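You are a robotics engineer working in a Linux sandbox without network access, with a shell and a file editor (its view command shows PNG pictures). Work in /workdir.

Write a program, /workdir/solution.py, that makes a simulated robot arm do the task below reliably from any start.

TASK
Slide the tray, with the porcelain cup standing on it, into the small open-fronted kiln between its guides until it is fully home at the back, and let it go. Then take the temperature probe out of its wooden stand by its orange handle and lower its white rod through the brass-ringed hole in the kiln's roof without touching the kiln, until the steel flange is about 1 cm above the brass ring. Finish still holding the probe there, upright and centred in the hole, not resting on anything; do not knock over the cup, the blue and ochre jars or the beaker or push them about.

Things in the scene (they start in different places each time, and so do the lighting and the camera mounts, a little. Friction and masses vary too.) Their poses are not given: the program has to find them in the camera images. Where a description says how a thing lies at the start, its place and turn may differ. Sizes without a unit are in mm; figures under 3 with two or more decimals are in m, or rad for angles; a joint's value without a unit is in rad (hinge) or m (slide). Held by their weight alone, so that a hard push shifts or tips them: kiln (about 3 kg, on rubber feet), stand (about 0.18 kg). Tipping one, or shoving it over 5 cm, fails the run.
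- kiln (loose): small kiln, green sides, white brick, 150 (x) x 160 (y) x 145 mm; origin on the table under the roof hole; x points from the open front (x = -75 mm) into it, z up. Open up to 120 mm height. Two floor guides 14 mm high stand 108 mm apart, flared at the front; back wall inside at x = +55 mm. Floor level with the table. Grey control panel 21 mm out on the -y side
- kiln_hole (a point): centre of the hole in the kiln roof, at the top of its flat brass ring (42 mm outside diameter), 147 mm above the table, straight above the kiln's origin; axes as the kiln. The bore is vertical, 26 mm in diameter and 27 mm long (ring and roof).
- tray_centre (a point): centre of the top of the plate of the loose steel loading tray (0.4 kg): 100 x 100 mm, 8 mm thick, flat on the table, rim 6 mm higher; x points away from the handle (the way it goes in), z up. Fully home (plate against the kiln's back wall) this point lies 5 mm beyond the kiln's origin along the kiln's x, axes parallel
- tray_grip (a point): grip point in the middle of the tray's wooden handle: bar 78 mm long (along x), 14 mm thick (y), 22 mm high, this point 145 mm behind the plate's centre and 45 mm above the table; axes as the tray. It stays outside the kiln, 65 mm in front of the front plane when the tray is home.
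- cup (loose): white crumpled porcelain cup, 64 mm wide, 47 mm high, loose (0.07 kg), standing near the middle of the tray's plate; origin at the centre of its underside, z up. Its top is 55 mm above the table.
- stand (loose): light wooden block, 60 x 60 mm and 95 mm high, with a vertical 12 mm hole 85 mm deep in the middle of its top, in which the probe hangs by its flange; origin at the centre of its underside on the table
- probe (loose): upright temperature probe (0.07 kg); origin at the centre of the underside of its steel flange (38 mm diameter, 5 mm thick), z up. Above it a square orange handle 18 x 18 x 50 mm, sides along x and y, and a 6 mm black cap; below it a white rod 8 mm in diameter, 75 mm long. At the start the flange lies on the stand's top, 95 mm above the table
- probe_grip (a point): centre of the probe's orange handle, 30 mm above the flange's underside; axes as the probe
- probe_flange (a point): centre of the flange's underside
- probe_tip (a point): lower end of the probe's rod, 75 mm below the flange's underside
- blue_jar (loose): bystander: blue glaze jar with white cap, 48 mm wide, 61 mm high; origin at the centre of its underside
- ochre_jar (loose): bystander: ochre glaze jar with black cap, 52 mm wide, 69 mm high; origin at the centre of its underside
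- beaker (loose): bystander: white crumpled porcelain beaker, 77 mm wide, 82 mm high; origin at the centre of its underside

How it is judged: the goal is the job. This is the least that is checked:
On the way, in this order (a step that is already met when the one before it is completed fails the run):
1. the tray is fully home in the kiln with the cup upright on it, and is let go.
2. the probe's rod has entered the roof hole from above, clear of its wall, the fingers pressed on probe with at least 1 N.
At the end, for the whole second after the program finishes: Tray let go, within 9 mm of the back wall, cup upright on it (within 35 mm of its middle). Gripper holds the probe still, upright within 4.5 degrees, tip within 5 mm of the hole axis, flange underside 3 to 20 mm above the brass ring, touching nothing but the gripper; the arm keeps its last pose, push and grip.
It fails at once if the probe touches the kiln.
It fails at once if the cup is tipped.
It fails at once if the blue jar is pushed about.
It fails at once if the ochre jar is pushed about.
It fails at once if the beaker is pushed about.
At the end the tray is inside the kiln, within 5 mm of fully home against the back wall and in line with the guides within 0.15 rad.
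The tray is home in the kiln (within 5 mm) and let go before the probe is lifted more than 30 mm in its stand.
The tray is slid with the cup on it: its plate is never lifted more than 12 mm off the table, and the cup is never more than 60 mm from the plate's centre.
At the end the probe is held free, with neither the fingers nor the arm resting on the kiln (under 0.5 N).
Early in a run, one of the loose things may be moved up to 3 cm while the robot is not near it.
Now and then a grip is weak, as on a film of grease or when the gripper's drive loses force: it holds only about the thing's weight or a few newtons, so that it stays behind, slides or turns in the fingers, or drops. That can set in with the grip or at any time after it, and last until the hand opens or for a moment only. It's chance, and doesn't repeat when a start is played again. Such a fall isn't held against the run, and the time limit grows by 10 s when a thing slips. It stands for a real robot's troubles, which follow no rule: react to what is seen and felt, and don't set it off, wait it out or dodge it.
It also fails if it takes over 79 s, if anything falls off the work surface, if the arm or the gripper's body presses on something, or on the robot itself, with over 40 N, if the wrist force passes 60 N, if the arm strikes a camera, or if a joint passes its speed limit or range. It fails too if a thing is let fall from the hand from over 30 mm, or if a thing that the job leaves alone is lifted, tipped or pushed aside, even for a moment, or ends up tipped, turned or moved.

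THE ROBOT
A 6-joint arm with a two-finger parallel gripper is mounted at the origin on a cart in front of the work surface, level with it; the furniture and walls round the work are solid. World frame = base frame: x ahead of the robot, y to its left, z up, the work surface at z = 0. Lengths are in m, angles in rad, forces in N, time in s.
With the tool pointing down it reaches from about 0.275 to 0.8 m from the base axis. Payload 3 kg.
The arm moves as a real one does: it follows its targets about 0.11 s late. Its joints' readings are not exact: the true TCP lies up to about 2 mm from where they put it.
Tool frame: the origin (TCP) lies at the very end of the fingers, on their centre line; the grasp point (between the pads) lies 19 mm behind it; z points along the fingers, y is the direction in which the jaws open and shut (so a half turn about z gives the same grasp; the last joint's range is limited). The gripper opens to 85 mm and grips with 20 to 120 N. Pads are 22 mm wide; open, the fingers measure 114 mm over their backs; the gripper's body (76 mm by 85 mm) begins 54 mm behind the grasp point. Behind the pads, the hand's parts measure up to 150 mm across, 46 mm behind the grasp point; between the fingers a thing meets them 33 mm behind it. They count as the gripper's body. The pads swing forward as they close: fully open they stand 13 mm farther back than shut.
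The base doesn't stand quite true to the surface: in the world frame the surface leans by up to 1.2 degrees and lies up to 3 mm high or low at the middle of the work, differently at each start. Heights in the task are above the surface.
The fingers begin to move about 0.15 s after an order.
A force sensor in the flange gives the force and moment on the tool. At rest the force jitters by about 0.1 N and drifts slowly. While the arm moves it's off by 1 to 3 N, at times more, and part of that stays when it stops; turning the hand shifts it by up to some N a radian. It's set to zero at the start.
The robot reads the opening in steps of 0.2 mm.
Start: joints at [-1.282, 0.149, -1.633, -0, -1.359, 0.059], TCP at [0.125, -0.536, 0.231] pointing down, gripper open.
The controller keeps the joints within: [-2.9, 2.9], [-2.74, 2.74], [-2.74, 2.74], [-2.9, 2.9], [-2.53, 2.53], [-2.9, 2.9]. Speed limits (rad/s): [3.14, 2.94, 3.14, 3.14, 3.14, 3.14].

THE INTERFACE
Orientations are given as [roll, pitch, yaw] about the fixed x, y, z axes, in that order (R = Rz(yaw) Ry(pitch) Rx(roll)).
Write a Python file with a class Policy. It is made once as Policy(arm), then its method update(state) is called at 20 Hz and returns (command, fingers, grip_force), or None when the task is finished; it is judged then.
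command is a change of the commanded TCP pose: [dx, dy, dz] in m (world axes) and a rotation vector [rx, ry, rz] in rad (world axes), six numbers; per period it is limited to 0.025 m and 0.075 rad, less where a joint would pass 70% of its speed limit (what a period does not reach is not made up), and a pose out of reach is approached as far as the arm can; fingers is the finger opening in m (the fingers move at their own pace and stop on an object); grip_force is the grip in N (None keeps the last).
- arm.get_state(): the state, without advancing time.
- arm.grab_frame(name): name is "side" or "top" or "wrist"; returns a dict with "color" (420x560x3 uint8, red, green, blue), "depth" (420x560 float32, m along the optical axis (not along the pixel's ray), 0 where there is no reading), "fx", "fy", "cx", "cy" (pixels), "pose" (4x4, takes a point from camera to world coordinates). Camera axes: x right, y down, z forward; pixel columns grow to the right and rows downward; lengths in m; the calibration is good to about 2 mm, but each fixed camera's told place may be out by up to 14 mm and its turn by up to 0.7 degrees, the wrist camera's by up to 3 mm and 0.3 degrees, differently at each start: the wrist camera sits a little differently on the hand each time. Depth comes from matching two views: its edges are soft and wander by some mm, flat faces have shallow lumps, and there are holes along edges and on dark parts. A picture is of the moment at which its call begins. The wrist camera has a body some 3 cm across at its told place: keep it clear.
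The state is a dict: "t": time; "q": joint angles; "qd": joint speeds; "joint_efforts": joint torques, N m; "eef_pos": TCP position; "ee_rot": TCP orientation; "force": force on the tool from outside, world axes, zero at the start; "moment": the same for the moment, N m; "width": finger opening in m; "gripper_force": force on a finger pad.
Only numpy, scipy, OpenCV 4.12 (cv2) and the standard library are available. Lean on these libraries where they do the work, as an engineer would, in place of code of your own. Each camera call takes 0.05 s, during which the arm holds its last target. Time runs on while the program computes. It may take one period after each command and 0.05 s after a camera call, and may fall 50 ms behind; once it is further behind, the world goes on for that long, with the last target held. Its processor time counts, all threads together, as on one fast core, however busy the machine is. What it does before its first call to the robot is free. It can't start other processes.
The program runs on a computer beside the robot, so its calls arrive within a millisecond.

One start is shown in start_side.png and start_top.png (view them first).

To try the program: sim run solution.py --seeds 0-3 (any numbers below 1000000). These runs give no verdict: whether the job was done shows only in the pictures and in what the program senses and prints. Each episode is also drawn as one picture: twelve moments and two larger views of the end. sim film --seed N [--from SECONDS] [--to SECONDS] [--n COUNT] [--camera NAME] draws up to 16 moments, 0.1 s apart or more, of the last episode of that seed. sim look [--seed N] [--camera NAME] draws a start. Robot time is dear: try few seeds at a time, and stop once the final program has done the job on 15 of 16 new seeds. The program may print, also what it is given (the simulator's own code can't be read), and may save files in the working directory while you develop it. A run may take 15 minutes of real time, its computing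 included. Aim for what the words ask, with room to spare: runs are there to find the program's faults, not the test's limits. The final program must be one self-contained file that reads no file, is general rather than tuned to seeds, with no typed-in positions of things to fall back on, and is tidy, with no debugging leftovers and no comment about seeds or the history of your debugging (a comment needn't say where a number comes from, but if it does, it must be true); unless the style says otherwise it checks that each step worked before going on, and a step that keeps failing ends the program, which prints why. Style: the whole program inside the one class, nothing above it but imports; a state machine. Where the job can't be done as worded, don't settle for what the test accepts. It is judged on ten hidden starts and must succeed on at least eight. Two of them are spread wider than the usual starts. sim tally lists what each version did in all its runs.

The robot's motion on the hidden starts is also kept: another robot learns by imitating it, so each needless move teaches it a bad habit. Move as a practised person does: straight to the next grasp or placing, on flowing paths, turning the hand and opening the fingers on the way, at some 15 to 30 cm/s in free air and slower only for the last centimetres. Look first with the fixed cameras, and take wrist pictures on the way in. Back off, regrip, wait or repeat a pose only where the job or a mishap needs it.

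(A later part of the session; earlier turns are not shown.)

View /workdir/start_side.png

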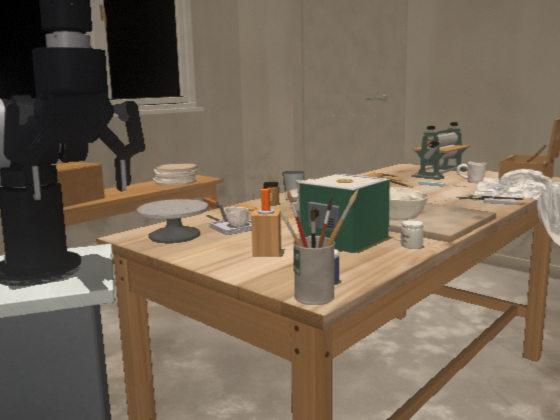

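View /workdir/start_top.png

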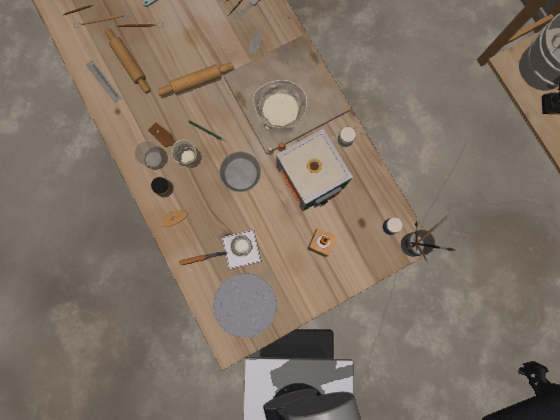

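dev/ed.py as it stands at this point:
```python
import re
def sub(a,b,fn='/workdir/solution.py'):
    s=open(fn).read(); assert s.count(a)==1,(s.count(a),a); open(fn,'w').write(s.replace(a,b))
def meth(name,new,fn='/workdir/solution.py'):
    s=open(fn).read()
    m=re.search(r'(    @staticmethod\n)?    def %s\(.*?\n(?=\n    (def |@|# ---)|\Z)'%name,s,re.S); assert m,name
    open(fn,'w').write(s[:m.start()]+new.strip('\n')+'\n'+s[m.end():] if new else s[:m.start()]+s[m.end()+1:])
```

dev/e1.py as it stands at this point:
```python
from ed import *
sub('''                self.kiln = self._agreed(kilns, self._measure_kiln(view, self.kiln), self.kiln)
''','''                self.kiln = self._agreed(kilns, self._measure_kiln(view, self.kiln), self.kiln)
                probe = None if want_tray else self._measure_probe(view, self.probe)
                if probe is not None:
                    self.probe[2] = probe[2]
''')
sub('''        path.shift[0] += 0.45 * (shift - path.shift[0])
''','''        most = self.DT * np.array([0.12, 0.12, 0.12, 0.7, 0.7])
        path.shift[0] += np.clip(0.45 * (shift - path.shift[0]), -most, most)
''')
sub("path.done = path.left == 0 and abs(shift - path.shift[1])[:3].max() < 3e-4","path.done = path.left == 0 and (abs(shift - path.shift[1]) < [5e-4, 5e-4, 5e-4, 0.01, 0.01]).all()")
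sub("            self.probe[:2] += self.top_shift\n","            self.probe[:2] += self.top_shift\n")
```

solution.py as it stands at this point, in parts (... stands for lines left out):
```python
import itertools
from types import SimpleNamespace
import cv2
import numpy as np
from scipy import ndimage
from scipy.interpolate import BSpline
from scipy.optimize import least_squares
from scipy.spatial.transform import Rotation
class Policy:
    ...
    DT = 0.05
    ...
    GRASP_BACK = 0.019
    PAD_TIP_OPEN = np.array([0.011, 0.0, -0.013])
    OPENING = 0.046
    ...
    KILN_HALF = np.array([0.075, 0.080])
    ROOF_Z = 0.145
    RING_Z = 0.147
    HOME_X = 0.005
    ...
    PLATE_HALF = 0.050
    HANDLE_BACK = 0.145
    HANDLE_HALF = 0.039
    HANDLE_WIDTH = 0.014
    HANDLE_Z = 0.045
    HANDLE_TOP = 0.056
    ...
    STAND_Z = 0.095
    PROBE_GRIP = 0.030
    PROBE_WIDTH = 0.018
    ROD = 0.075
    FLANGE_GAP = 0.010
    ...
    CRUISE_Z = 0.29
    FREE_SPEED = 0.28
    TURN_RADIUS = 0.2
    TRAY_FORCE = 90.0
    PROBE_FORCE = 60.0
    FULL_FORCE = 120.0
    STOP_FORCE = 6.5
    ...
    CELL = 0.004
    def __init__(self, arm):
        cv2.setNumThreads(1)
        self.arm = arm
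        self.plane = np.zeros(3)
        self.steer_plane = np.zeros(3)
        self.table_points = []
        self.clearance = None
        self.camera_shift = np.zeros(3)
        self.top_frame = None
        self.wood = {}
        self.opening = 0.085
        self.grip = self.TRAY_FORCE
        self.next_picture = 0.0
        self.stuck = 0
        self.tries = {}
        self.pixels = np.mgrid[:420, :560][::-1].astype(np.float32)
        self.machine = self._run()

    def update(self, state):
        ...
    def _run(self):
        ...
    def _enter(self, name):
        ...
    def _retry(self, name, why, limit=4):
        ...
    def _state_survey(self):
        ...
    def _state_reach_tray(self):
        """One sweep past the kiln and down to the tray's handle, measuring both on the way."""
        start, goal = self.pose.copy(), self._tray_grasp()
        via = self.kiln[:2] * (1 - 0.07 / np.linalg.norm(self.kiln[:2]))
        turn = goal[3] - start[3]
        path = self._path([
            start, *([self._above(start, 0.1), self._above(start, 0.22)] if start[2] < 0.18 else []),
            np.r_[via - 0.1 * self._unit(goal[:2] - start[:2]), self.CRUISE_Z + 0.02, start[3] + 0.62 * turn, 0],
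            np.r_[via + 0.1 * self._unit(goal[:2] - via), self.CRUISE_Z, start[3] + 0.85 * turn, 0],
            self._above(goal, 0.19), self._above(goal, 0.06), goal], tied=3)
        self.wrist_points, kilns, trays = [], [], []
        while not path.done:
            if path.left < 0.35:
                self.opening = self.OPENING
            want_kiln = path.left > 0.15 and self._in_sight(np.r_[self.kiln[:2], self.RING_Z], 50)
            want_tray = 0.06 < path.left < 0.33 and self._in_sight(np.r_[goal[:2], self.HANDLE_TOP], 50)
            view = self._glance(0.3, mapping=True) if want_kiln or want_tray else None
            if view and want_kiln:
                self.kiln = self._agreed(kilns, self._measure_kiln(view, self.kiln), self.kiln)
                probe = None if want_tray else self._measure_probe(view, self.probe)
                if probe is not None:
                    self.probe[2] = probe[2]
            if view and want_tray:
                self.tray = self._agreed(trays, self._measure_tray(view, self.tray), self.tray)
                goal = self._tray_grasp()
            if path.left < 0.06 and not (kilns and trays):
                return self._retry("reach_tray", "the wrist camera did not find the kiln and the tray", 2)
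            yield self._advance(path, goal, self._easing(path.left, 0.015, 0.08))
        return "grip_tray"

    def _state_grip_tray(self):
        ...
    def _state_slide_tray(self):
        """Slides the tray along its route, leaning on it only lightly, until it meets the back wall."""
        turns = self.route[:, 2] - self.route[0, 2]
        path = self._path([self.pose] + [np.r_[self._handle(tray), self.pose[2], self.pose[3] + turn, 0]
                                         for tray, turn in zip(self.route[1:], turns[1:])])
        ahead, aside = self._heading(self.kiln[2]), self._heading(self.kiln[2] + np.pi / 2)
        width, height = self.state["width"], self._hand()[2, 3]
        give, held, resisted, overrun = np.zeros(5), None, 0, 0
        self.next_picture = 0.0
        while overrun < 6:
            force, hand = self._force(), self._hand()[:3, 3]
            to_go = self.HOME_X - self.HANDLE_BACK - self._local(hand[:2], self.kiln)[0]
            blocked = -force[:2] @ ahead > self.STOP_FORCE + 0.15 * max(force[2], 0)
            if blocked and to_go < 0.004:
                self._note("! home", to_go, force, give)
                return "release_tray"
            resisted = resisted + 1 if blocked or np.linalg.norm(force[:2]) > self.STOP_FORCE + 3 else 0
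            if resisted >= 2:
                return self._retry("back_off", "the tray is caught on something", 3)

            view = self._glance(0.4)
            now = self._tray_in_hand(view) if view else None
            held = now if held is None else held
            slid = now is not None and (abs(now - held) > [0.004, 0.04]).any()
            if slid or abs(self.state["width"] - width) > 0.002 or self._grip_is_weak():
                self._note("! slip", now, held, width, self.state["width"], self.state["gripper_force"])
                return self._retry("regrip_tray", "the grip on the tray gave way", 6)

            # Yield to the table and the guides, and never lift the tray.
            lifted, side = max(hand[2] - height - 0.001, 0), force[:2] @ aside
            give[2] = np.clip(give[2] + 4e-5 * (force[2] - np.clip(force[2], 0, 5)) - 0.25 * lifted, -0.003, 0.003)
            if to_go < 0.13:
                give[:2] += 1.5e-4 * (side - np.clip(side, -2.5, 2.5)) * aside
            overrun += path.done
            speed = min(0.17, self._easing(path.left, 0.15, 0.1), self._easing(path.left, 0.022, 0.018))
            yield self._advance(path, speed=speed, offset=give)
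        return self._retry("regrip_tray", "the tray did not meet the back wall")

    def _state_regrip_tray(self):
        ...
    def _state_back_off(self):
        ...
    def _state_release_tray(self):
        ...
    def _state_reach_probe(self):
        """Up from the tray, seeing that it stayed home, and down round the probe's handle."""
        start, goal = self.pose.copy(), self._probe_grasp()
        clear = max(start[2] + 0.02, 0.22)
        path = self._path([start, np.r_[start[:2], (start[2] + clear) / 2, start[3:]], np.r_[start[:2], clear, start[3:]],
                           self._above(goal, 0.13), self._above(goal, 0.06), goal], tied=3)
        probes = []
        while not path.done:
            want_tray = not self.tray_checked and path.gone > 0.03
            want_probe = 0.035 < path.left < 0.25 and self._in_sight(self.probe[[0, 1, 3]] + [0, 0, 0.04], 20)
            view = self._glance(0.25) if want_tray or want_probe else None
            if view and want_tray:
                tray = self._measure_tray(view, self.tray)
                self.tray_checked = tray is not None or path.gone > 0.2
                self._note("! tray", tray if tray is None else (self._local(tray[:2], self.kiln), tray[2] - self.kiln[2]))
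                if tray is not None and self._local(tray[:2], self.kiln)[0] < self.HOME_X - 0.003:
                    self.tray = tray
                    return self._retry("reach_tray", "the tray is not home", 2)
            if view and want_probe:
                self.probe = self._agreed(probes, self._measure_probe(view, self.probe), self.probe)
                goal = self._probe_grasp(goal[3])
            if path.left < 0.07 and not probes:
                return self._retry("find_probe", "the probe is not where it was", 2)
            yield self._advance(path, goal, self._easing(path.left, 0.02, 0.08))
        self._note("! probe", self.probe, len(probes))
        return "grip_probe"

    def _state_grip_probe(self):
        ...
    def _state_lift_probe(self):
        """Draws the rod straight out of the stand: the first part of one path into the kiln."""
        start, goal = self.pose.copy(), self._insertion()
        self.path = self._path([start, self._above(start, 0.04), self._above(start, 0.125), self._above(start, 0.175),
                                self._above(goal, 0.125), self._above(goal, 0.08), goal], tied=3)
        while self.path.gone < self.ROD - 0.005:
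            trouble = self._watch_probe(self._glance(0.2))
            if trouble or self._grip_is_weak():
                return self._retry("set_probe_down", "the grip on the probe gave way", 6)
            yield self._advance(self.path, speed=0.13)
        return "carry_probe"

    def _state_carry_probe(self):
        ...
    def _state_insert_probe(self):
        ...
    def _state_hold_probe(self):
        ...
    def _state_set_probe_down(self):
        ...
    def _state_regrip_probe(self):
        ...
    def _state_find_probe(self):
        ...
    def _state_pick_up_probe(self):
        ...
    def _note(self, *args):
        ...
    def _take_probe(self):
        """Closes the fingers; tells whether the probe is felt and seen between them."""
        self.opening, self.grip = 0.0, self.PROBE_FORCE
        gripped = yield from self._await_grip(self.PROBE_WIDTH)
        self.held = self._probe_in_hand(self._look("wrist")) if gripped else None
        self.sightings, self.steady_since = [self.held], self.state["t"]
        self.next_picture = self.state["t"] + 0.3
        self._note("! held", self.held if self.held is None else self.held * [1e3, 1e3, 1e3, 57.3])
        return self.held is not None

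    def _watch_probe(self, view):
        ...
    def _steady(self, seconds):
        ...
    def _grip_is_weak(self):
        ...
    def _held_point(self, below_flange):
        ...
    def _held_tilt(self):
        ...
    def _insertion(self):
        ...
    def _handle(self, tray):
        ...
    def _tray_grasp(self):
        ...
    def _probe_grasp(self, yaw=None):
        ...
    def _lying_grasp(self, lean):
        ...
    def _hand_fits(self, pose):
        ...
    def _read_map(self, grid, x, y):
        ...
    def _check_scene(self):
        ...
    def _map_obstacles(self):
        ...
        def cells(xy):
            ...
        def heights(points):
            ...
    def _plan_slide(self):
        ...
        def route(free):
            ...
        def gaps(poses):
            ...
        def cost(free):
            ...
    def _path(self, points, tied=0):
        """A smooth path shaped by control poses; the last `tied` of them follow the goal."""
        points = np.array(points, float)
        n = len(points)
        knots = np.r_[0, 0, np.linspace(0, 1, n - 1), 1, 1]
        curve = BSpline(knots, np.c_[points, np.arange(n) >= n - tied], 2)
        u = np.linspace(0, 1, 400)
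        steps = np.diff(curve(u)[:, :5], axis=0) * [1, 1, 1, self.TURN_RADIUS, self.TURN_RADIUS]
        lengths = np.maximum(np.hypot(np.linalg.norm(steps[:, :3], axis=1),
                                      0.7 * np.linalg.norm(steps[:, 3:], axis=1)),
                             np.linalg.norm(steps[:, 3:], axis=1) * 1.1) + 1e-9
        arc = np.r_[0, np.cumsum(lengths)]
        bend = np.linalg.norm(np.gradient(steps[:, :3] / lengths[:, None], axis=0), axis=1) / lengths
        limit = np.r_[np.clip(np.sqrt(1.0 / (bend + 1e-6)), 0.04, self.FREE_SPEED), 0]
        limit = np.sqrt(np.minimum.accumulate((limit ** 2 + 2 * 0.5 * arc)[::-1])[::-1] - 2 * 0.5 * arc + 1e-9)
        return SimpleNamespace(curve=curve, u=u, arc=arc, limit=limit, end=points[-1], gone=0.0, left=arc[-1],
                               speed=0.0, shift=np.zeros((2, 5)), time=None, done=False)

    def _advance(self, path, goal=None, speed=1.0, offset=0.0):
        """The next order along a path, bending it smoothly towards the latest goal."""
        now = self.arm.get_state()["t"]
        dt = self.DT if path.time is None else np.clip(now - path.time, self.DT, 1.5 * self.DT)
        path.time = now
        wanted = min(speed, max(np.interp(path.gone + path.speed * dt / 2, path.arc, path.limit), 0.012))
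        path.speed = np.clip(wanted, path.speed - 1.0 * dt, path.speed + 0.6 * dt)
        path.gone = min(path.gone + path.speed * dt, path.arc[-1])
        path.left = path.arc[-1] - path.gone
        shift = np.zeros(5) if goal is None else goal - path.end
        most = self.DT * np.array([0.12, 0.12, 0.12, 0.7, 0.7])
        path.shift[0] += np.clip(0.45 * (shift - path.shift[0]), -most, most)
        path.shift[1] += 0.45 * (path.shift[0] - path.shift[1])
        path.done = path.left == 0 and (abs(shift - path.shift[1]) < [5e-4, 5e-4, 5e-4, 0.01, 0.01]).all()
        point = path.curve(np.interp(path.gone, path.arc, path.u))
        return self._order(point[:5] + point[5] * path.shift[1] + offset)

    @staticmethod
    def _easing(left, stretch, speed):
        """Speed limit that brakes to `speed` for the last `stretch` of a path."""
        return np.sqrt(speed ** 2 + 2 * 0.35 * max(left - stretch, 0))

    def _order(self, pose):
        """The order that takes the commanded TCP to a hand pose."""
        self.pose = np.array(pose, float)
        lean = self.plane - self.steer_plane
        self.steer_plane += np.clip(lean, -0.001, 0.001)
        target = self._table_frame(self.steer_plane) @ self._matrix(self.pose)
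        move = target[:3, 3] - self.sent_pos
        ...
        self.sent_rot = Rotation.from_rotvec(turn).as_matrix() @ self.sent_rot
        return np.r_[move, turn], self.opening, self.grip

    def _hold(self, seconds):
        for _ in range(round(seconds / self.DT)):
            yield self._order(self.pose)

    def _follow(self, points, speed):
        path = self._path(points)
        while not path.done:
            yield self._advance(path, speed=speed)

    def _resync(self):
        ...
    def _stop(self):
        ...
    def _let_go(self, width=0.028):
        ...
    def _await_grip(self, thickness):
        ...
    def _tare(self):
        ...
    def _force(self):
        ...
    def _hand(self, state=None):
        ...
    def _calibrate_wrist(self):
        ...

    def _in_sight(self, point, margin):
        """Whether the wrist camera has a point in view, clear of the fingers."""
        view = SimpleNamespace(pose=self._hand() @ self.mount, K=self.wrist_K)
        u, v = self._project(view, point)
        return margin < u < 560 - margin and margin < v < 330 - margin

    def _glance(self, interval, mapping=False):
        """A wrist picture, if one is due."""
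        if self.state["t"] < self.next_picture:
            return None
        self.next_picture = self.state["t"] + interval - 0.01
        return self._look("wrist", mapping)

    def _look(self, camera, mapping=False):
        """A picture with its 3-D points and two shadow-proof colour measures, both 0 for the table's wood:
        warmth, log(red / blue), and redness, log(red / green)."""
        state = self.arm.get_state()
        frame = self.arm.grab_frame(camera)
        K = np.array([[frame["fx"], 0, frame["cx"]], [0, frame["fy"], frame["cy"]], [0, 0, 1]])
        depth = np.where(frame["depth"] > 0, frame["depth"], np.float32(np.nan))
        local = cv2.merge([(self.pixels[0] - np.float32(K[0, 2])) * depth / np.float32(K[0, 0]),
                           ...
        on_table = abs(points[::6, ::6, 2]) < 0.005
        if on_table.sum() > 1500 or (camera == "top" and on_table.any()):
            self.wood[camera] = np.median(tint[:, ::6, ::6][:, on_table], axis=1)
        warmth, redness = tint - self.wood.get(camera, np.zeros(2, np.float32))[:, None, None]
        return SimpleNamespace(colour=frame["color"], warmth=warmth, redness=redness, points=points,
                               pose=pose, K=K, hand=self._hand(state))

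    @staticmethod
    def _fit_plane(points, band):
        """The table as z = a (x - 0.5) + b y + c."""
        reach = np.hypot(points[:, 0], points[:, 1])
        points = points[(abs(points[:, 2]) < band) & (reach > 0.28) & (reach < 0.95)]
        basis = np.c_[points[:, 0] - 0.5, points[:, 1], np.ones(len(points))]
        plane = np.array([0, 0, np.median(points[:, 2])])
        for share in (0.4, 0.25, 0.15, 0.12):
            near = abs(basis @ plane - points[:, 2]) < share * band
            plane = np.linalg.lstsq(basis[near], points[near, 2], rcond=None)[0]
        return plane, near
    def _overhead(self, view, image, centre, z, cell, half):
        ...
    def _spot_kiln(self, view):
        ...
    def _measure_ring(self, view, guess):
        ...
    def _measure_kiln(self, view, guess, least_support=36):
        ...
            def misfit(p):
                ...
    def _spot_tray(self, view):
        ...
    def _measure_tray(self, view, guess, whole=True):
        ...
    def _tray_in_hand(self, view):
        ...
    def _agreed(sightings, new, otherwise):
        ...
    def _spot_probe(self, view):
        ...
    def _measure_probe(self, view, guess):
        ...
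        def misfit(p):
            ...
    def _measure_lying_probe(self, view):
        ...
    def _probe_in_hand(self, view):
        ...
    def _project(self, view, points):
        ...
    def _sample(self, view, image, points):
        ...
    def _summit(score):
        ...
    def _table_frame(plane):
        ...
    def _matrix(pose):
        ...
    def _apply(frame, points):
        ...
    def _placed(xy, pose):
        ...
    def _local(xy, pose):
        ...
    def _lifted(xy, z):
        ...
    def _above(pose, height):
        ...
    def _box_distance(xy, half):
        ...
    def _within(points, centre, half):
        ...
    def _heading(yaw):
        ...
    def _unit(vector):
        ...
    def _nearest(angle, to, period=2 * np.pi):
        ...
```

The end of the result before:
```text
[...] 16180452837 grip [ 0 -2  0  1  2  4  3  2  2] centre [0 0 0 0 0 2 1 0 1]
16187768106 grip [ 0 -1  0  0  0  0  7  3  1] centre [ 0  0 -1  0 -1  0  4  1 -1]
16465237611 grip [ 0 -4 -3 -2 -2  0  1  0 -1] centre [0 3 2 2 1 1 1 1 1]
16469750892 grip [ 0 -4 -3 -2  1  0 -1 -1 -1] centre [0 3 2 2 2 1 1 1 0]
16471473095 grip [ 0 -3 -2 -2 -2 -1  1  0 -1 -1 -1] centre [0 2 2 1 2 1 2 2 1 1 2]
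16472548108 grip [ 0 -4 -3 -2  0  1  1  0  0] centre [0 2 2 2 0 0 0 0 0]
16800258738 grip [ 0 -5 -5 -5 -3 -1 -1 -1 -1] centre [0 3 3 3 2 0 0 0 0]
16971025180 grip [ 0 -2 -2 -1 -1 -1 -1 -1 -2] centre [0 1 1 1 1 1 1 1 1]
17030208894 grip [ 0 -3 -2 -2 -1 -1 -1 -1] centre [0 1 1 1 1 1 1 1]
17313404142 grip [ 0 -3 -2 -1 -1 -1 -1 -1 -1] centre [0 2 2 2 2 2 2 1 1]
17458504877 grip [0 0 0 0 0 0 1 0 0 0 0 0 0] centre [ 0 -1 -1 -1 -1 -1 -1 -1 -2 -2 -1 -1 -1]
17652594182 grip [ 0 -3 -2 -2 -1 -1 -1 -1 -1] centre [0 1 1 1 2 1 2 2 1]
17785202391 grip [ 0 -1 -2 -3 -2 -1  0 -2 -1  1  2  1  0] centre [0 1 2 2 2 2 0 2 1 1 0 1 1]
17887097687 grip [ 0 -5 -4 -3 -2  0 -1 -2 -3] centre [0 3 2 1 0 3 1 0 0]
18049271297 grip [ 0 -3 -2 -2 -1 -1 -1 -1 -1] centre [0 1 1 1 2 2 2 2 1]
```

```bash
cd /workdir/dev; cat > e1.py <<'E'
from ed import *
meth('_glance','''
    def _glance(self, interval, mapping=False):
        """A wrist picture, if one is due. It is announced a period ahead, so that the motion can bridge it."""
        if self.picture_next:
            self.picture_next = False
            return self._look("wrist", mapping)
        if self.state["t"] >= self.next_picture:
            self.picture_next, self.next_picture = True, self.state["t"] + interval - 0.01
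        return None
''')
sub("        self.stuck = 0\n","        self.picture_next = False\n        self.stuck = 0\n")
sub('''        now = self.arm.get_state()["t"]
        dt = self.DT if path.time is None else np.clip(now - path.time, self.DT, 1.5 * self.DT)
        path.time = now
''','''        # A picture costs a period; the orders before and after it each make up half.
        dt = self.DT * (1 + 0.5 * (self.picture_next and not path.bridging) + 0.5 * (path.bridging and not self.picture_next))
        path.bridging = self.picture_next
''')
sub("time=None, done","bridging=False, done")
sub("give, held, resisted, overrun = np.zeros(5), None, 0, 0","give, held, resisted, overrun = np.array([0, 0, 0.001, 0, 0]), None, 0, 0")
meth('_probe_grasp','''
    def _probe_grasp(self, yaw, most_twist=2.8):
        """Square to the handle and nearest to a yaw, as far as the last joint's range allows."""
        azimuth = min(np.arctan2(self.probe[1], self.probe[0]), np.arctan2(self.kiln[1], self.kiln[0]))
        yaw = self._nearest(self.probe[2], yaw, np.pi / 2)
        if yaw > azimuth + most_twist:
            yaw -= np.pi / 2
        return np.r_[self.probe[:2], self.probe[3] + self.PROBE_GRIP - self.GRASP_BACK, yaw, 0]
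''')
sub('''        start, goal = self.pose.copy(), self._probe_grasp()
        clear = max(start[2] + 0.02, 0.22)
        path = self._path([start, np.r_[start[:2], (start[2] + clear) / 2, start[3:]], np.r_[start[:2], clear, start[3:]],
                           self._above(goal, 0.13), self._above(goal, 0.06), goal], tied=3)
''','''        start, goal = self.pose.copy(), self._probe_grasp(self.pose[3], 2.55)
        path = self._path([start, *self._rise(start, 0.24), self._above(goal, 0.14), self._above(goal, 0.03), goal], tied=3)
''')
sub("start, *([self._above(start, 0.1), self._above(start, 0.22)] if start[2] < 0.18 else []),","start, *self._rise(start, 0.26),")
sub('''    def _follow(self''','''    @staticmethod
    def _rise(start, z):
        """Control poses that first take a low hand straight up."""
        return [np.r_[start[:2], h, start[3:]] for h in (start[2] + 0.03, z)] if start[2] < 0.2 else []

    def _follow(self''')
sub('''[start, self._above(start, 0.04), self._above(start, 0.125), self._above(start, 0.175),
                                self._above(goal, 0.125), self._above(goal, 0.08), goal]''','''[start, self._above(start, 0.02), self._above(start, 0.185),
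                                self._above(goal, 0.15), self._above(goal, 0.065), goal]''')
sub("self.next_picture = self.state[\"t\"] + 0.3","self.next_picture = self.state[\"t\"] + 0.2")
E
python3 e1.py; cat ../solution.py
```

```text
import itertools
from types import SimpleNamespace

import cv2
import numpy as np
from scipy import ndimage
from scipy.interpolate import BSpline
from scipy.optimize import least_squares
from scipy.spatial.transform import Rotation


class Policy:
    """Slides the tray into the kiln, then holds the probe in the roof hole.

    A state machine. Each state is a generator method that yields one arm order per period
    and returns the name of the next state. Everything is in the table frame (the world frame
    set true to the measured surface). A hand pose is [x, y, z, yaw, pitch], with pitch 0
    pointing down; the pose of a thing on the table is [x, y, yaw].
    """

    DT = 0.05
    # Hand
    GRASP_BACK = 0.019
    PAD_TIP_OPEN = np.array([0.011, 0.0, -0.013])
    OPENING = 0.046
    # Kiln
    KILN_HALF = np.array([0.075, 0.080])
    ROOF_Z = 0.145
    RING_Z = 0.147
    HOME_X = 0.005
    # Tray
    PLATE_HALF = 0.050
    HANDLE_BACK = 0.145
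    HANDLE_HALF = 0.039
    HANDLE_WIDTH = 0.014
    HANDLE_Z = 0.045
    HANDLE_TOP = 0.056
    # Probe
    STAND_Z = 0.095
    PROBE_GRIP = 0.030
    PROBE_WIDTH = 0.018
    ROD = 0.075
    FLANGE_GAP = 0.010
    # Motion
    CRUISE_Z = 0.29
    FREE_SPEED = 0.28
    TURN_RADIUS = 0.2
    TRAY_FORCE = 90.0
    PROBE_FORCE = 60.0
    FULL_FORCE = 120.0
    STOP_FORCE = 6.5
    # Obstacle map
    CELL = 0.004

    def __init__(self, arm):
        cv2.setNumThreads(1)
        self.arm = arm
        self.plane = np.zeros(3)
        self.steer_plane = np.zeros(3)
        self.table_points = []
        self.clearance = None
        self.camera_shift = np.zeros(3)
        self.top_frame = None
        self.wood = {}
        self.opening = 0.085
        self.grip = self.TRAY_FORCE
        self.next_picture = 0.0
        self.picture_next = False
        self.stuck = 0
        self.tries = {}
        self.pixels = np.mgrid[:420, :560][::-1].astype(np.float32)
        self.machine = self._run()

    def update(self, state):
        self.state = state
        return next(self.machine, None)

    def _run(self):
        self.sent_pos = np.array(self.state["eef_pos"], float)
        self.sent_rot = Rotation.from_euler("xyz", self.state["ee_rot"]).as_matrix()
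        self.pose = np.r_[self.sent_pos, self.state["ee_rot"][2], 0.0]
        self.start_yaw = self.pose[3]
        self._calibrate_wrist()
        name = "survey"
        while name != "done":
            self._enter(name)
            name = yield from getattr(self, "_state_" + name)()

    def _enter(self, name):
        pass

    def _retry(self, name, why, limit=4):
        """Returns the state to try again from, or ends the program if it keeps failing."""
        self.tries[why] = self.tries.get(why, 0) + 1
        if self.tries[why] > limit:
            print(f"Giving up: {why}.")
            return "done"
        print(f"{self.state['t']:.1f} s: {why}; trying again.")
        return name

    # ------------------------------------------------------------------ states

    def _state_survey(self):
        """Finds everything with the top camera."""
        view = self._look("top")
        self.kiln, self.tray, self.probe = self._spot_kiln(view), self._spot_tray(view), self._spot_probe(view)
        if self.kiln is None or self.tray is None or self.probe is None:
            yield from self._hold(0.3)
            return self._retry("survey", "the kiln, tray and probe are not all in view")
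        self.first = SimpleNamespace(view=view, kiln=self.kiln, tray=self.tray)
        return "reach_tray"

    def _state_reach_tray(self):
        """One sweep past the kiln and down to the tray's handle, measuring both on the way."""
        start, goal = self.pose.copy(), self._tray_grasp()
        via = self.kiln[:2] * (1 - 0.07 / np.linalg.norm(self.kiln[:2]))
        turn = goal[3] - start[3]
        path = self._path([
            start, *self._rise(start, 0.26),
            np.r_[via - 0.1 * self._unit(goal[:2] - start[:2]), self.CRUISE_Z + 0.02, start[3] + 0.62 * turn, 0],
            np.r_[via + 0.1 * self._unit(goal[:2] - via), self.CRUISE_Z, start[3] + 0.85 * turn, 0],
            self._above(goal, 0.19), self._above(goal, 0.06), goal], tied=3)
        self.wrist_points, kilns, trays = [], [], []
        while not path.done:
            if path.left < 0.35:
                self.opening = self.OPENING
            want_kiln = path.left > 0.15 and self._in_sight(np.r_[self.kiln[:2], self.RING_Z], 50)
            want_tray = 0.06 < path.left < 0.33 and self._in_sight(np.r_[goal[:2], self.HANDLE_TOP], 50)
            view = self._glance(0.3, mapping=True) if want_kiln or want_tray else None
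            if view and want_kiln:
                self.kiln = self._agreed(kilns, self._measure_kiln(view, self.kiln), self.kiln)
                probe = None if want_tray else self._measure_probe(view, self.probe)
                if probe is not None:
                    self.probe[2] = probe[2]
            if view and want_tray:
                self.tray = self._agreed(trays, self._measure_tray(view, self.tray), self.tray)
                goal = self._tray_grasp()
            if path.left < 0.06 and not (kilns and trays):
                return self._retry("reach_tray", "the wrist camera did not find the kiln and the tray", 2)
            yield self._advance(path, goal, self._easing(path.left, 0.015, 0.08))
        return "grip_tray"

    def _state_grip_tray(self):
        """Closes on the handle; meanwhile checks that nothing has moved and plans the slide."""
        self.opening, self.grip = 0.0, self.TRAY_FORCE
        yield self._order(self.pose)
        if self.clearance is None:
            self._check_scene()
        yield self._order(self.pose)
        self._tare()
        self.route = self._plan_slide()
        if not (yield from self._await_grip(self.HANDLE_WIDTH)):
            return self._retry("regrip_tray", "the fingers missed the tray's handle")
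        return "slide_tray"

    def _state_slide_tray(self):
        """Slides the tray along its route, leaning on it only lightly, until it meets the back wall."""
        turns = self.route[:, 2] - self.route[0, 2]
        path = self._path([self.pose] + [np.r_[self._handle(tray), self.pose[2], self.pose[3] + turn, 0]
                                         for tray, turn in zip(self.route[1:], turns[1:])])
        ahead, aside = self._heading(self.kiln[2]), self._heading(self.kiln[2] + np.pi / 2)
        width, height = self.state["width"], self._hand()[2, 3]
        give, held, resisted, overrun = np.array([0, 0, 0.001, 0, 0]), None, 0, 0
        self.next_picture = 0.0
        while overrun < 6:
            force, hand = self._force(), self._hand()[:3, 3]
            to_go = self.HOME_X - self.HANDLE_BACK - self._local(hand[:2], self.kiln)[0]
            blocked = -force[:2] @ ahead > self.STOP_FORCE + 0.15 * max(force[2], 0)
            if blocked and to_go < 0.004:
                self._note("! home", to_go, force, give)
                return "release_tray"
            resisted = resisted + 1 if blocked or np.linalg.norm(force[:2]) > self.STOP_FORCE + 3 else 0
            if resisted >= 2:
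                return self._retry("back_off", "the tray is caught on something", 3)

            view = self._glance(0.4)
            now = self._tray_in_hand(view) if view else None
            held = now if held is None else held
            slid = now is not None and (abs(now - held) > [0.004, 0.04]).any()
            if slid or abs(self.state["width"] - width) > 0.002 or self._grip_is_weak():
                self._note("! slip", now, held, width, self.state["width"], self.state["gripper_force"])
                return self._retry("regrip_tray", "the grip on the tray gave way", 6)

            # Yield to the table and the guides, and never lift the tray.
            lifted, side = max(hand[2] - height - 0.001, 0), force[:2] @ aside
            give[2] = np.clip(give[2] + 4e-5 * (force[2] - np.clip(force[2], 0, 5)) - 0.25 * lifted, -0.003, 0.003)
            if to_go < 0.13:
                give[:2] += 1.5e-4 * (side - np.clip(side, -2.5, 2.5)) * aside
            overrun += path.done
            speed = min(0.17, self._easing(path.left, 0.15, 0.1), self._easing(path.left, 0.022, 0.018))
            yield self._advance(path, speed=speed, offset=give)
        return self._retry("regrip_tray", "the tray did not meet the back wall")

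    def _state_regrip_tray(self):
        """Opens the hand, sees where the handle lies now and takes it afresh."""
        yield from self._let_go()
        hand = self._hand()
        guess = np.r_[hand[:2, 3] - self.HANDLE_BACK * hand[:2, 0], self.pose[3] + np.pi]
        tray = self._measure_tray(self._look("wrist"), guess)
        self.tray = guess if tray is None else tray
        goal = self._tray_grasp()
        if tray is None or np.linalg.norm(goal[:2] - self.pose[:2]) > 0.045:
            return "reach_tray"
        yield from self._follow([self.pose, (self.pose + goal) / 2, goal], 0.1)
        return "grip_tray"

    def _state_back_off(self):
        """Draws the tray back from what stopped it and lets go, to look at the kiln again."""
        self._stop()
        back = np.r_[0.025 * self._heading(self.pose[3]), 0, 0, 0]
        yield from self._follow([self.pose, self.pose + back / 2, self.pose + back], 0.08)
        yield from self._hold(0.15)
        yield from self._let_go()
        self.tray = np.r_[self.pose[:2] - self.HANDLE_BACK * self._heading(self.pose[3]), self.pose[3] + np.pi]
        self.first.kiln, self.clearance = None, None
        return "reach_tray"

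    def _state_release_tray(self):
        self._stop()
        yield from self._let_go()
        self.tray = np.r_[self._placed(np.array([self.HOME_X, 0]), self.kiln), self.kiln[2]]
        self.tray_checked, self.stand = False, self.probe
        self.rings, self.ring = [], np.r_[self.kiln[:2], self.RING_Z]
        return "reach_probe"

    def _state_reach_probe(self):
        """Up from the tray, seeing that it stayed home, and down round the probe's handle."""
        start, goal = self.pose.copy(), self._probe_grasp(self.pose[3], 2.55)
        path = self._path([start, *self._rise(start, 0.24), self._above(goal, 0.14), self._above(goal, 0.03), goal], tied=3)
        probes = []
        while not path.done:
            want_tray = not self.tray_checked and path.gone > 0.03
            want_probe = 0.035 < path.left < 0.25 and self._in_sight(self.probe[[0, 1, 3]] + [0, 0, 0.04], 20)
            view = self._glance(0.25) if want_tray or want_probe else None
            if view and want_tray:
                tray = self._measure_tray(view, self.tray)
                self.tray_checked = tray is not None or path.gone > 0.2
                self._note("! tray", tray if tray is None else (self._local(tray[:2], self.kiln), tray[2] - self.kiln[2]))
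                if tray is not None and self._local(tray[:2], self.kiln)[0] < self.HOME_X - 0.003:
                    self.tray = tray
                    return self._retry("reach_tray", "the tray is not home", 2)
            if view and want_probe:
                self.probe = self._agreed(probes, self._measure_probe(view, self.probe), self.probe)
                goal = self._probe_grasp(goal[3])
            if path.left < 0.07 and not probes:
                return self._retry("find_probe", "the probe is not where it was", 2)
            yield self._advance(path, goal, self._easing(path.left, 0.02, 0.08))
        self._note("! probe", self.probe, len(probes))
        return "grip_probe"

    def _state_grip_probe(self):
        if not (yield from self._take_probe()):
            return self._retry("regrip_probe", "the fingers missed the probe's handle")
        self.final_yaw = self.pose[3]
        return "hold_probe" if np.linalg.norm(self.probe[:2] - self.ring[:2]) < 0.015 else "lift_probe"

    def _state_lift_probe(self):
        """Draws the rod straight out of the stand: the first part of one path into the kiln."""
        start, goal = self.pose.copy(), self._insertion()
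        self.path = self._path([start, self._above(start, 0.02), self._above(start, 0.185),
                                self._above(goal, 0.15), self._above(goal, 0.065), goal], tied=3)
        while self.path.gone < self.ROD - 0.005:
            trouble = self._watch_probe(self._glance(0.2))
            if trouble or self._grip_is_weak():
                return self._retry("set_probe_down", "the grip on the probe gave way", 6)
            yield self._advance(self.path, speed=0.13)
        return "carry_probe"

    def _state_carry_probe(self):
        """Over to the kiln; goes on down only with the probe steady and its tip over the hole."""
        path, waited = self.path, 0.0
        while True:
            if self._watch_probe(self._glance(0.2)) == "lost":
                return self._retry("find_probe", "the probe fell out of the fingers")
            speed = self._easing(path.left, 0.085, 0.08)
            if path.left < self.ROD + 0.008:
                tip = self._held_point(self.ROD)
                if np.linalg.norm(tip[:2] - self.ring[:2]) < 0.005 and self._held_tilt() < 0.04 and self._steady(0.35):
                    self._note("! gate", tip - self.ring, waited, len(self.rings))
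                    return "insert_probe"
                speed, waited = 0.0, waited + self.DT
                self._resync()
                if waited > 4:
                    return self._retry("done", "the probe will not line up with the hole", 0)
            yield self._advance(path, self._insertion(), speed)

    def _state_insert_probe(self):
        while not self.path.done:
            if self._watch_probe(self._glance(0.2)) == "lost":
                return self._retry("find_probe", "the probe fell out of the fingers")
            yield self._advance(self.path, self._insertion(), self._easing(self.path.left, 0.01, 0.05).clip(0, 0.08))
        return "hold_probe"

    def _state_hold_probe(self):
        """Ends once the probe is seen to hang still, upright and centred above the ring."""
        yield from self._hold(0.15)
        for _ in range(120):
            view = self._glance(0.15)
            if self._watch_probe(view) == "lost":
                return self._retry("find_probe", "the probe fell out of the fingers")
            off = self._held_point(self.ROD)[:2] - self.ring[:2]
            gap = self._held_point(0)[2] - self.ring[2]
            placed = np.linalg.norm(off) < 0.0025 and abs(gap - self.FLANGE_GAP) < 0.003 and self._held_tilt() < 0.03
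            if view and placed and self._steady(0.6) and abs(self.state["qd"]).max() < 0.01:
                self._note("! end", off, gap, self.held * [1e3, 1e3, 1e3, 57.3], self.state["gripper_force"])
                return "done"
            self._resync()
            step = self._insertion() - self.pose
            yield self._order(self.pose if placed else self.pose + step.clip(-1, 1) * [0.4, 0.4, 0.4, 0, 0.4])
< truncated lines 310-789 >
...stats, _ = cv2.connectedComponentsWithStats(roof.astype(np.uint8))
        for label in 1 + np.argsort(-stats[1:, cv2.CC_STAT_AREA])[:4]:
            centre, size, angle = cv2.minAreaRect(view.points[labels == label][:, :2].copy())
            if not 0.13 < min(size) <= max(size) < 0.21:
                continue
            guesses = [np.r_[centre, np.radians(angle) + k * np.pi / 2] for k in range(4)]
            floor = np.array([(x, y) for x in np.arange(-0.075, -0.055, 0.003) for y in np.arange(-0.04, 0.041, 0.01)])
            seen = [self._sample(view, view.redness, self._lifted(self._placed(floor, g), 0)).mean() for g in guesses]
            return self._measure_kiln(view, guesses[np.argmax(seen)], 18)
        return None

    def _measure_ring(self, view, guess):
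        """Centre of the top of the brass ring, looked for within 5 cm of a guess."""
        near = view.points[::3, ::3].reshape(-1, 3)
        near = near[self._within(near, guess, 0.06) & (abs(near[:, 2] - self.ROOF_Z) < 0.012)]
        if len(near) < 30:
            return None
        z = np.median(near[:, 2]) + self.RING_Z - self.ROOF_Z
        cell, half = 0.00075, 100
        warmth = self._overhead(view, view.warmth, np.r_[guess, 0], z, cell, half)
        brass = np.clip((warmth + 0.1) / 0.4, 0, 1)
        radius = np.hypot(*np.mgrid[-36:37, -36:37]) * cell
        template = np.interp(radius, [0.015, 0.016, 0.0205, 0.0215, 0.025, 0.026], [0, 1, 1, -1, -1, 0])
        score = cv2.matchTemplate(brass, (template / template.clip(0).sum()).astype(np.float32), cv2.TM_CCORR)
        self._note('ring score', score.max())
        return np.r_[guess + (self._summit(score) + 36 - half) * cell, z] if score.max() > 0.55 else None

    def _measure_kiln(self, view, guess, least_support=36):
        """The kiln's place from its ring, and its turn from its outline if enough of that shows."""
        ring = self._measure_ring(view, guess[:2])
        if ring is None:
            return None
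        kiln = np.r_[ring[:2], guess[2]]
        eye = self._local(view.pose[:2, 3], kiln)
        rim, normals, heights = [], [], []
        for normal in np.array([(1, 0), (-1, 0), (0, 1), (0, -1)]):
            face_shows = eye @ normal > self.KILN_HALF @ abs(normal)
            if face_shows and normal[0] < 0:
                continue
            for along in np.linspace(-0.9, 0.9, 19):
                rim.append((normal + along * normal[::-1]) * self.KILN_HALF)
                normals.append(normal)
                heights.append(ring[2] - self.RING_Z + (0 if face_shows else self.ROOF_Z))
        rim, normals, heights = np.array(rim), np.array(normals), np.array(heights)
        for reach in (0.012, 0.006):
            scan = self._placed(rim[:, None] + np.linspace(-reach, reach, 33)[:, None] * normals[:, None], kiln)
            profile = self._sample(view, view.warmth, self._lifted(scan, heights[:, None]))
            rise = np.nan_to_num(ndimage.gaussian_filter1d(profile.clip(None, 0.05), 1.5, axis=1, order=1))
            sharp = rise.max(1) > 0.012
            edge, normal = scan[np.arange(len(scan)), rise.argmax(1)][sharp], normals[sharp]

            def misfit(p):
                gaps = (self._local(edge, p) * normal).sum(1) - abs(normal) @ self.KILN_HALF - p[3]
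                return np.r_[gaps, p[:2] - ring[:2], p[3]]

            fit = least_squares(misfit, np.r_[kiln, 0], loss="cauchy", f_scale=0.001, x_scale=[1, 1, 10, 1], max_nfev=8)
            kiln[2] = fit.x[2]
        self._note("kiln", kiln, (abs(fit.fun) < 0.0015).sum())
        return kiln if (abs(fit.fun) < 0.0015).sum() >= least_support else np.r_[ring[:2], guess[2]]

    def _spot_tray(self, view):
        """The tray in a top picture: a grey square with a red-brown bar at the right distance."""
        cell, half = 0.004, 125
        grey = np.clip(-view.warmth / 0.2, 0, 1) * ~(view.points[..., 2] > 0.07)
        brown = np.clip((view.warmth - 0.1) / 0.4, 0, 1)
        back = round(self.HANDLE_BACK / cell)
        best, tray = 0.3, None
        for yaw in np.arange(-np.pi, np.pi, np.radians(4)):
            centre = np.r_[view.pose[:2, 3], yaw]
            plate = self._overhead(view, grey, centre, 0.012, cell, half)
            bar = self._overhead(view, brown, centre, 0.05, cell, half)
            square = 1.5 * cv2.blur(plate, (25, 25)) - 0.8 * cv2.blur(plate, (33, 33))
            ridge = cv2.blur(bar, (19, 3)) - 0.8 * cv2.blur(bar, (27, 11))
            _, score, _, (col, row) = cv2.minMaxLoc(square[:, back:].clip(0) * ridge[:, :-back])
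            if score > best:
                best, tray = score, np.r_[self._placed((np.array([col + back, row]) - half) * cell, centre), yaw]
        self._note("tray score", best)
        return tray

    def _measure_tray(self, view, guess, whole=True):
        """The tray from the top of its handle in a wrist picture, or just from the handle's free end."""
        mask = (view.warmth > 0.1) & (abs(view.points[..., 2] - self.HANDLE_TOP) < 0.009)
        xy = view.points[mask][:, :2]
        xy = xy[self._box_distance(self._local(xy, guess) + [self.HANDLE_BACK, 0], [self.HANDLE_HALF, 0]) < 0.06]
        if len(xy) < 150:
            return None
        line = cv2.fitLine(xy, cv2.DIST_HUBER, 0.005, 1e-5, 1e-3).ravel()
        bar = np.r_[line[2:], self._nearest(np.arctan2(line[1], line[0]), guess[2], np.pi)]
        local = self._local(xy, bar)
        low, high = np.percentile(local[abs(local[:, 1]) < 0.012], [1, 99], axis=0)
        self._note("handle", high - low, self._placed((low + high) / 2, bar), bar[2])
        if not whole:
            high[0] = low[0] + 2 * self.HANDLE_HALF
        if abs(high[0] - low[0] - 2 * self.HANDLE_HALF) > 0.008:
            return None
        return np.r_[self._placed((low + high) / 2 + [self.HANDLE_BACK, 0], bar), bar[2]]

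    def _tray_in_hand(self, view):
        """How far along the fingers the handle sits and how it is turned."""
        guess = np.r_[view.hand[:2, 3] - self.HANDLE_BACK * view.hand[:2, 0], np.arctan2(*-view.hand[1::-1, 0])]
        tray = self._measure_tray(view, guess, whole=False)
        if tray is None:
            return None
        return np.array([self._local(self._handle(tray), guess)[0], tray[2] - guess[2]])

    @staticmethod
    def _agreed(sightings, new, otherwise):
        """Adds a sighting; returns the median of the last few that agree with the newest."""
        if new is None:
            return otherwise
        sightings[:] = [s for s in sightings[-3:] if np.linalg.norm(s[:2] - new[:2]) < 0.006] + [new]
        return np.median(sightings, axis=0)

    def _spot_probe(self, view):
        """The probe in a top picture: an orange spot on a wooden block."""
        centre, cell, half = np.r_[view.pose[:2, 3], 0], 0.003, 170
        orange = 0.1 + np.clip((view.redness - 0.18) / 0.2, 0, 1)
        block = ((abs(view.points[..., 2] - 0.115) < 0.045) & (view.warmth > 0)).astype(np.float32)
        score = (cv2.GaussianBlur(self._overhead(view, orange, centre, 0.13, cell, half), (0, 0), 3)
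                 * cv2.blur(self._overhead(view, block, centre, self.STAND_Z, cell, half), (21, 21)))
        _, best, _, spot = cv2.minMaxLoc(score)
        self._note("probe score", best)
        return np.r_[self._placed((np.array(spot) - half) * cell, centre), 0, self.STAND_Z] if best > 0.03 else None

    def _measure_probe(self, view, guess):
        """[x, y, yaw, height of its seat] of an upright probe: a square fitted to the points on its handle."""
        near = self._within(view.points, guess, 0.09)
        points, red = view.points[near], view.redness[near] > 0.1
        rise = points[:, 2] - guess[3]
        top = points[red & (abs(rise - 0.052) < 0.008), :2]
        if len(top) < 30:
            return None
        xy = np.median(top, axis=0)
        radius = np.linalg.norm(points[:, :2] - xy, axis=1)
        seat = rise[(abs(radius - 0.026) < 0.003) & (abs(rise) < 0.012)]
        sides = points[red & (radius < 0.025) & (abs(rise - 0.03) < 0.018), :2]
        if len(seat) < 20 or len(sides) < 40:
            return None
        top = top[np.linalg.norm(top - xy, axis=1) < 0.025]
        sides, top = sides[::1 + len(sides) // 200], top[::1 + len(top) // 200]

        def misfit(p):
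            return np.r_[self._box_distance(self._local(sides, p), self.PROBE_WIDTH / 2 - 0.003) - 0.003,
                         self._box_distance(self._local(top, p), self.PROBE_WIDTH / 2 - 0.001).clip(0)]

        fit = min((least_squares(misfit, np.r_[xy, yaw], loss="soft_l1", f_scale=5e-4, x_scale=[1, 1, 100], max_nfev=10)
                   for yaw in (0, np.pi / 4)), key=lambda f: f.cost)
        self._note("probe fit", fit.x, np.median(abs(fit.fun[:len(sides)])), len(sides), len(top))
        if np.median(abs(fit.fun[:len(sides)])) > 0.0015:
            return None
        return np.r_[fit.x[:2], self._nearest(fit.x[2], guess[2], np.pi / 2), guess[3] + np.median(seat)]

    def _measure_lying_probe(self, view):
        """[x, y, heading of the rod, z, height of what it lies on] for the handle of a lying probe."""
        orange = (view.redness > 0.15) & (view.points[..., 2] > 0.008) & (view.points[..., 2] < 0.2)
        count, labels, stats, _ = cv2.connectedComponentsWithStats(orange.astype(np.uint8))
        for label in 1 + np.argsort(-stats[1:, cv2.CC_STAT_AREA])[:3]:
            points = view.points[labels == label]
            if len(points) < 200:
                break
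            line = cv2.fitLine(points[:, :2].copy(), cv2.DIST_L2, 0, 1e-5, 1e-3).ravel()
            bar = np.r_[line[2:], np.arctan2(line[1], line[0])]
            low, high = np.percentile(self._local(points[:, :2], bar), [1, 99], axis=0)
            if not ([0.036, 0.011] < high - low).all() or not (high - low < [0.058, 0.028]).all():
                continue
            bar[:2] = self._placed((low + high) / 2, bar)
            near = view.points[self._within(view.points, bar, 0.05)]
            along, across = self._local(near[:, :2], bar).T
            top = np.median(near[(abs(along) < 0.012) & (abs(across) < 0.005), 2])
            ends = [((abs(along - side * 0.028) < 0.007) & (abs(across) < 0.012) & (abs(near[:, 2] - top - 0.012) < 0.008))
                    .sum() for side in (1, -1)]
            floor = self.ROOF_Z if top > self.ROOF_Z else 0.0
            self._note("! lying", bar, high - low, top, ends)
            if max(ends) > 5:
                return np.r_[bar[:2], self._nearest(bar[2] + np.pi * np.argmax(ends), 0), top - 0.009, floor]
        return None

    def _probe_in_hand(self, view):
        """[x, y, z, tilt] of the held probe's flange in the tool frame, from its handle's near face and its flange."""
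        points = self._apply(np.linalg.inv(view.hand), view.points[180:, 230:400])
        close = (abs(points - [0, 0, -0.005]) < [0.05, 0.014, 0.055]).all(2)
        redness = cv2.medianBlur(view.redness[180:, 230:400], 3)
        count, labels = cv2.connectedComponents((close & (redness > 0.08)).astype(np.uint8))
        orange = labels == np.argmax(np.bincount(labels.ravel(), (redness ** 2 * (labels > 0)).ravel()))
        if count < 2 or orange.sum() < 400:
            return None
        y = np.percentile(points[orange, 1], [3, 97]).mean()
        middle = close & (abs(points[..., 1] - y) < 0.004)
        face = points[middle & orange][:, ::2]
        for _ in range(2):
            if len(face) < 60:
                return None
            line = cv2.fitLine(face.astype(np.float32), cv2.DIST_WELSCH, 0.002, 1e-5, 1e-3).ravel()
            axis = np.r_[line[2:], self._nearest(np.arctan2(line[1], line[0]), np.pi / 2, np.pi)]
            along = self._local(face, axis)[:, 0]
            low = np.percentile(along, 99)
            face = face[(along > low - 0.041) & (along < low - 0.002)]
        steel = self._local(points[middle & ~orange][:, ::2], axis)
        flange = steel[(abs(steel[:, 1] + 0.0065) < 0.0045) & (abs(steel[:, 0] - low) < 0.01), 0]
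        if len(flange) < 20:
            return None
        x, z = self._placed(np.array([np.percentile(flange, 35) + 0.005, self.PROBE_WIDTH / 2]), axis)
        return np.array([x, y, z, np.pi / 2 - axis[2]])

    # ------------------------------------------------------------------ geometry

    def _project(self, view, points):
        image = self._apply(np.linalg.inv(view.pose), points) @ view.K.T
        return image[..., :2] / image[..., 2:]

    def _sample(self, view, image, points):
        """Image values at 3-D points; NaN outside the picture."""
        pixels = np.moveaxis(self._project(view, points), -1, 0)[::-1]
        return ndimage.map_coordinates(image, pixels, order=1, cval=np.nan)

    @staticmethod
    def _summit(score):
        """Column and row of a map's maximum, to a fraction of a cell."""
        row, col = np.array(np.unravel_index(score[1:-1, 1:-1].argmax(), np.array(score.shape) - 2)) + 1
        a, b, c = np.array([score[row, col - 1:col + 2], score[row - 1:row + 2, col]]).T
        return np.array([col, row]) + np.clip(0.5 * (a - c) / np.minimum(a - 2 * b + c, -1e-9), -1, 1)

    @staticmethod
    def _table_frame(plane):
        """Takes table coordinates to world coordinates."""
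        frame = np.eye(4)
        frame[:3, :3] = Rotation.from_rotvec([plane[1], -plane[0], 0]).as_matrix()
        frame[2, 3] = plane[2] - 0.5 * plane[0]
        return frame

    @staticmethod
    def _matrix(pose):
        frame = np.eye(4)
        frame[:3, :3], frame[:3, 3] = Rotation.from_euler("xyz", [np.pi, pose[4], pose[3]]).as_matrix(), pose[:3]
        return frame

    @staticmethod
    def _apply(frame, points):
        return points @ frame[:3, :3].T + frame[:3, 3]

    @staticmethod
    def _placed(xy, pose):
        c, s = np.cos(pose[2]), np.sin(pose[2])
        return xy @ np.array([[c, s], [-s, c]]) + pose[:2]

    @staticmethod
    def _local(xy, pose):
        c, s = np.cos(pose[2]), np.sin(pose[2])
        return (xy - pose[:2]) @ np.array([[c, -s], [s, c]])

    @staticmethod
    def _lifted(xy, z):
        return np.concatenate([xy, np.broadcast_to(z, xy.shape[:-1])[..., None]], axis=-1)

    @staticmethod
    def _above(pose, height):
        return pose + [0, 0, height, 0, 0]

    @staticmethod
    def _box_distance(xy, half):
        """Signed distance from a rectangle centred on the origin."""
        beyond = abs(xy) - half
        return np.linalg.norm(beyond.clip(0), axis=-1) + beyond.max(-1).clip(None, 0)

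    @staticmethod
    def _within(points, centre, half):
        return (abs(points[..., 0] - float(centre[0])) < half) & (abs(points[..., 1] - float(centre[1])) < half)

    @staticmethod
    def _heading(yaw):
        return np.array([np.cos(yaw), np.sin(yaw)])

    @staticmethod
    def _unit(vector):
        return vector / max(np.linalg.norm(vector), 1e-9)

    @staticmethod
    def _nearest(angle, to, period=2 * np.pi):
        return angle + period * np.round((to - angle) / period)
```

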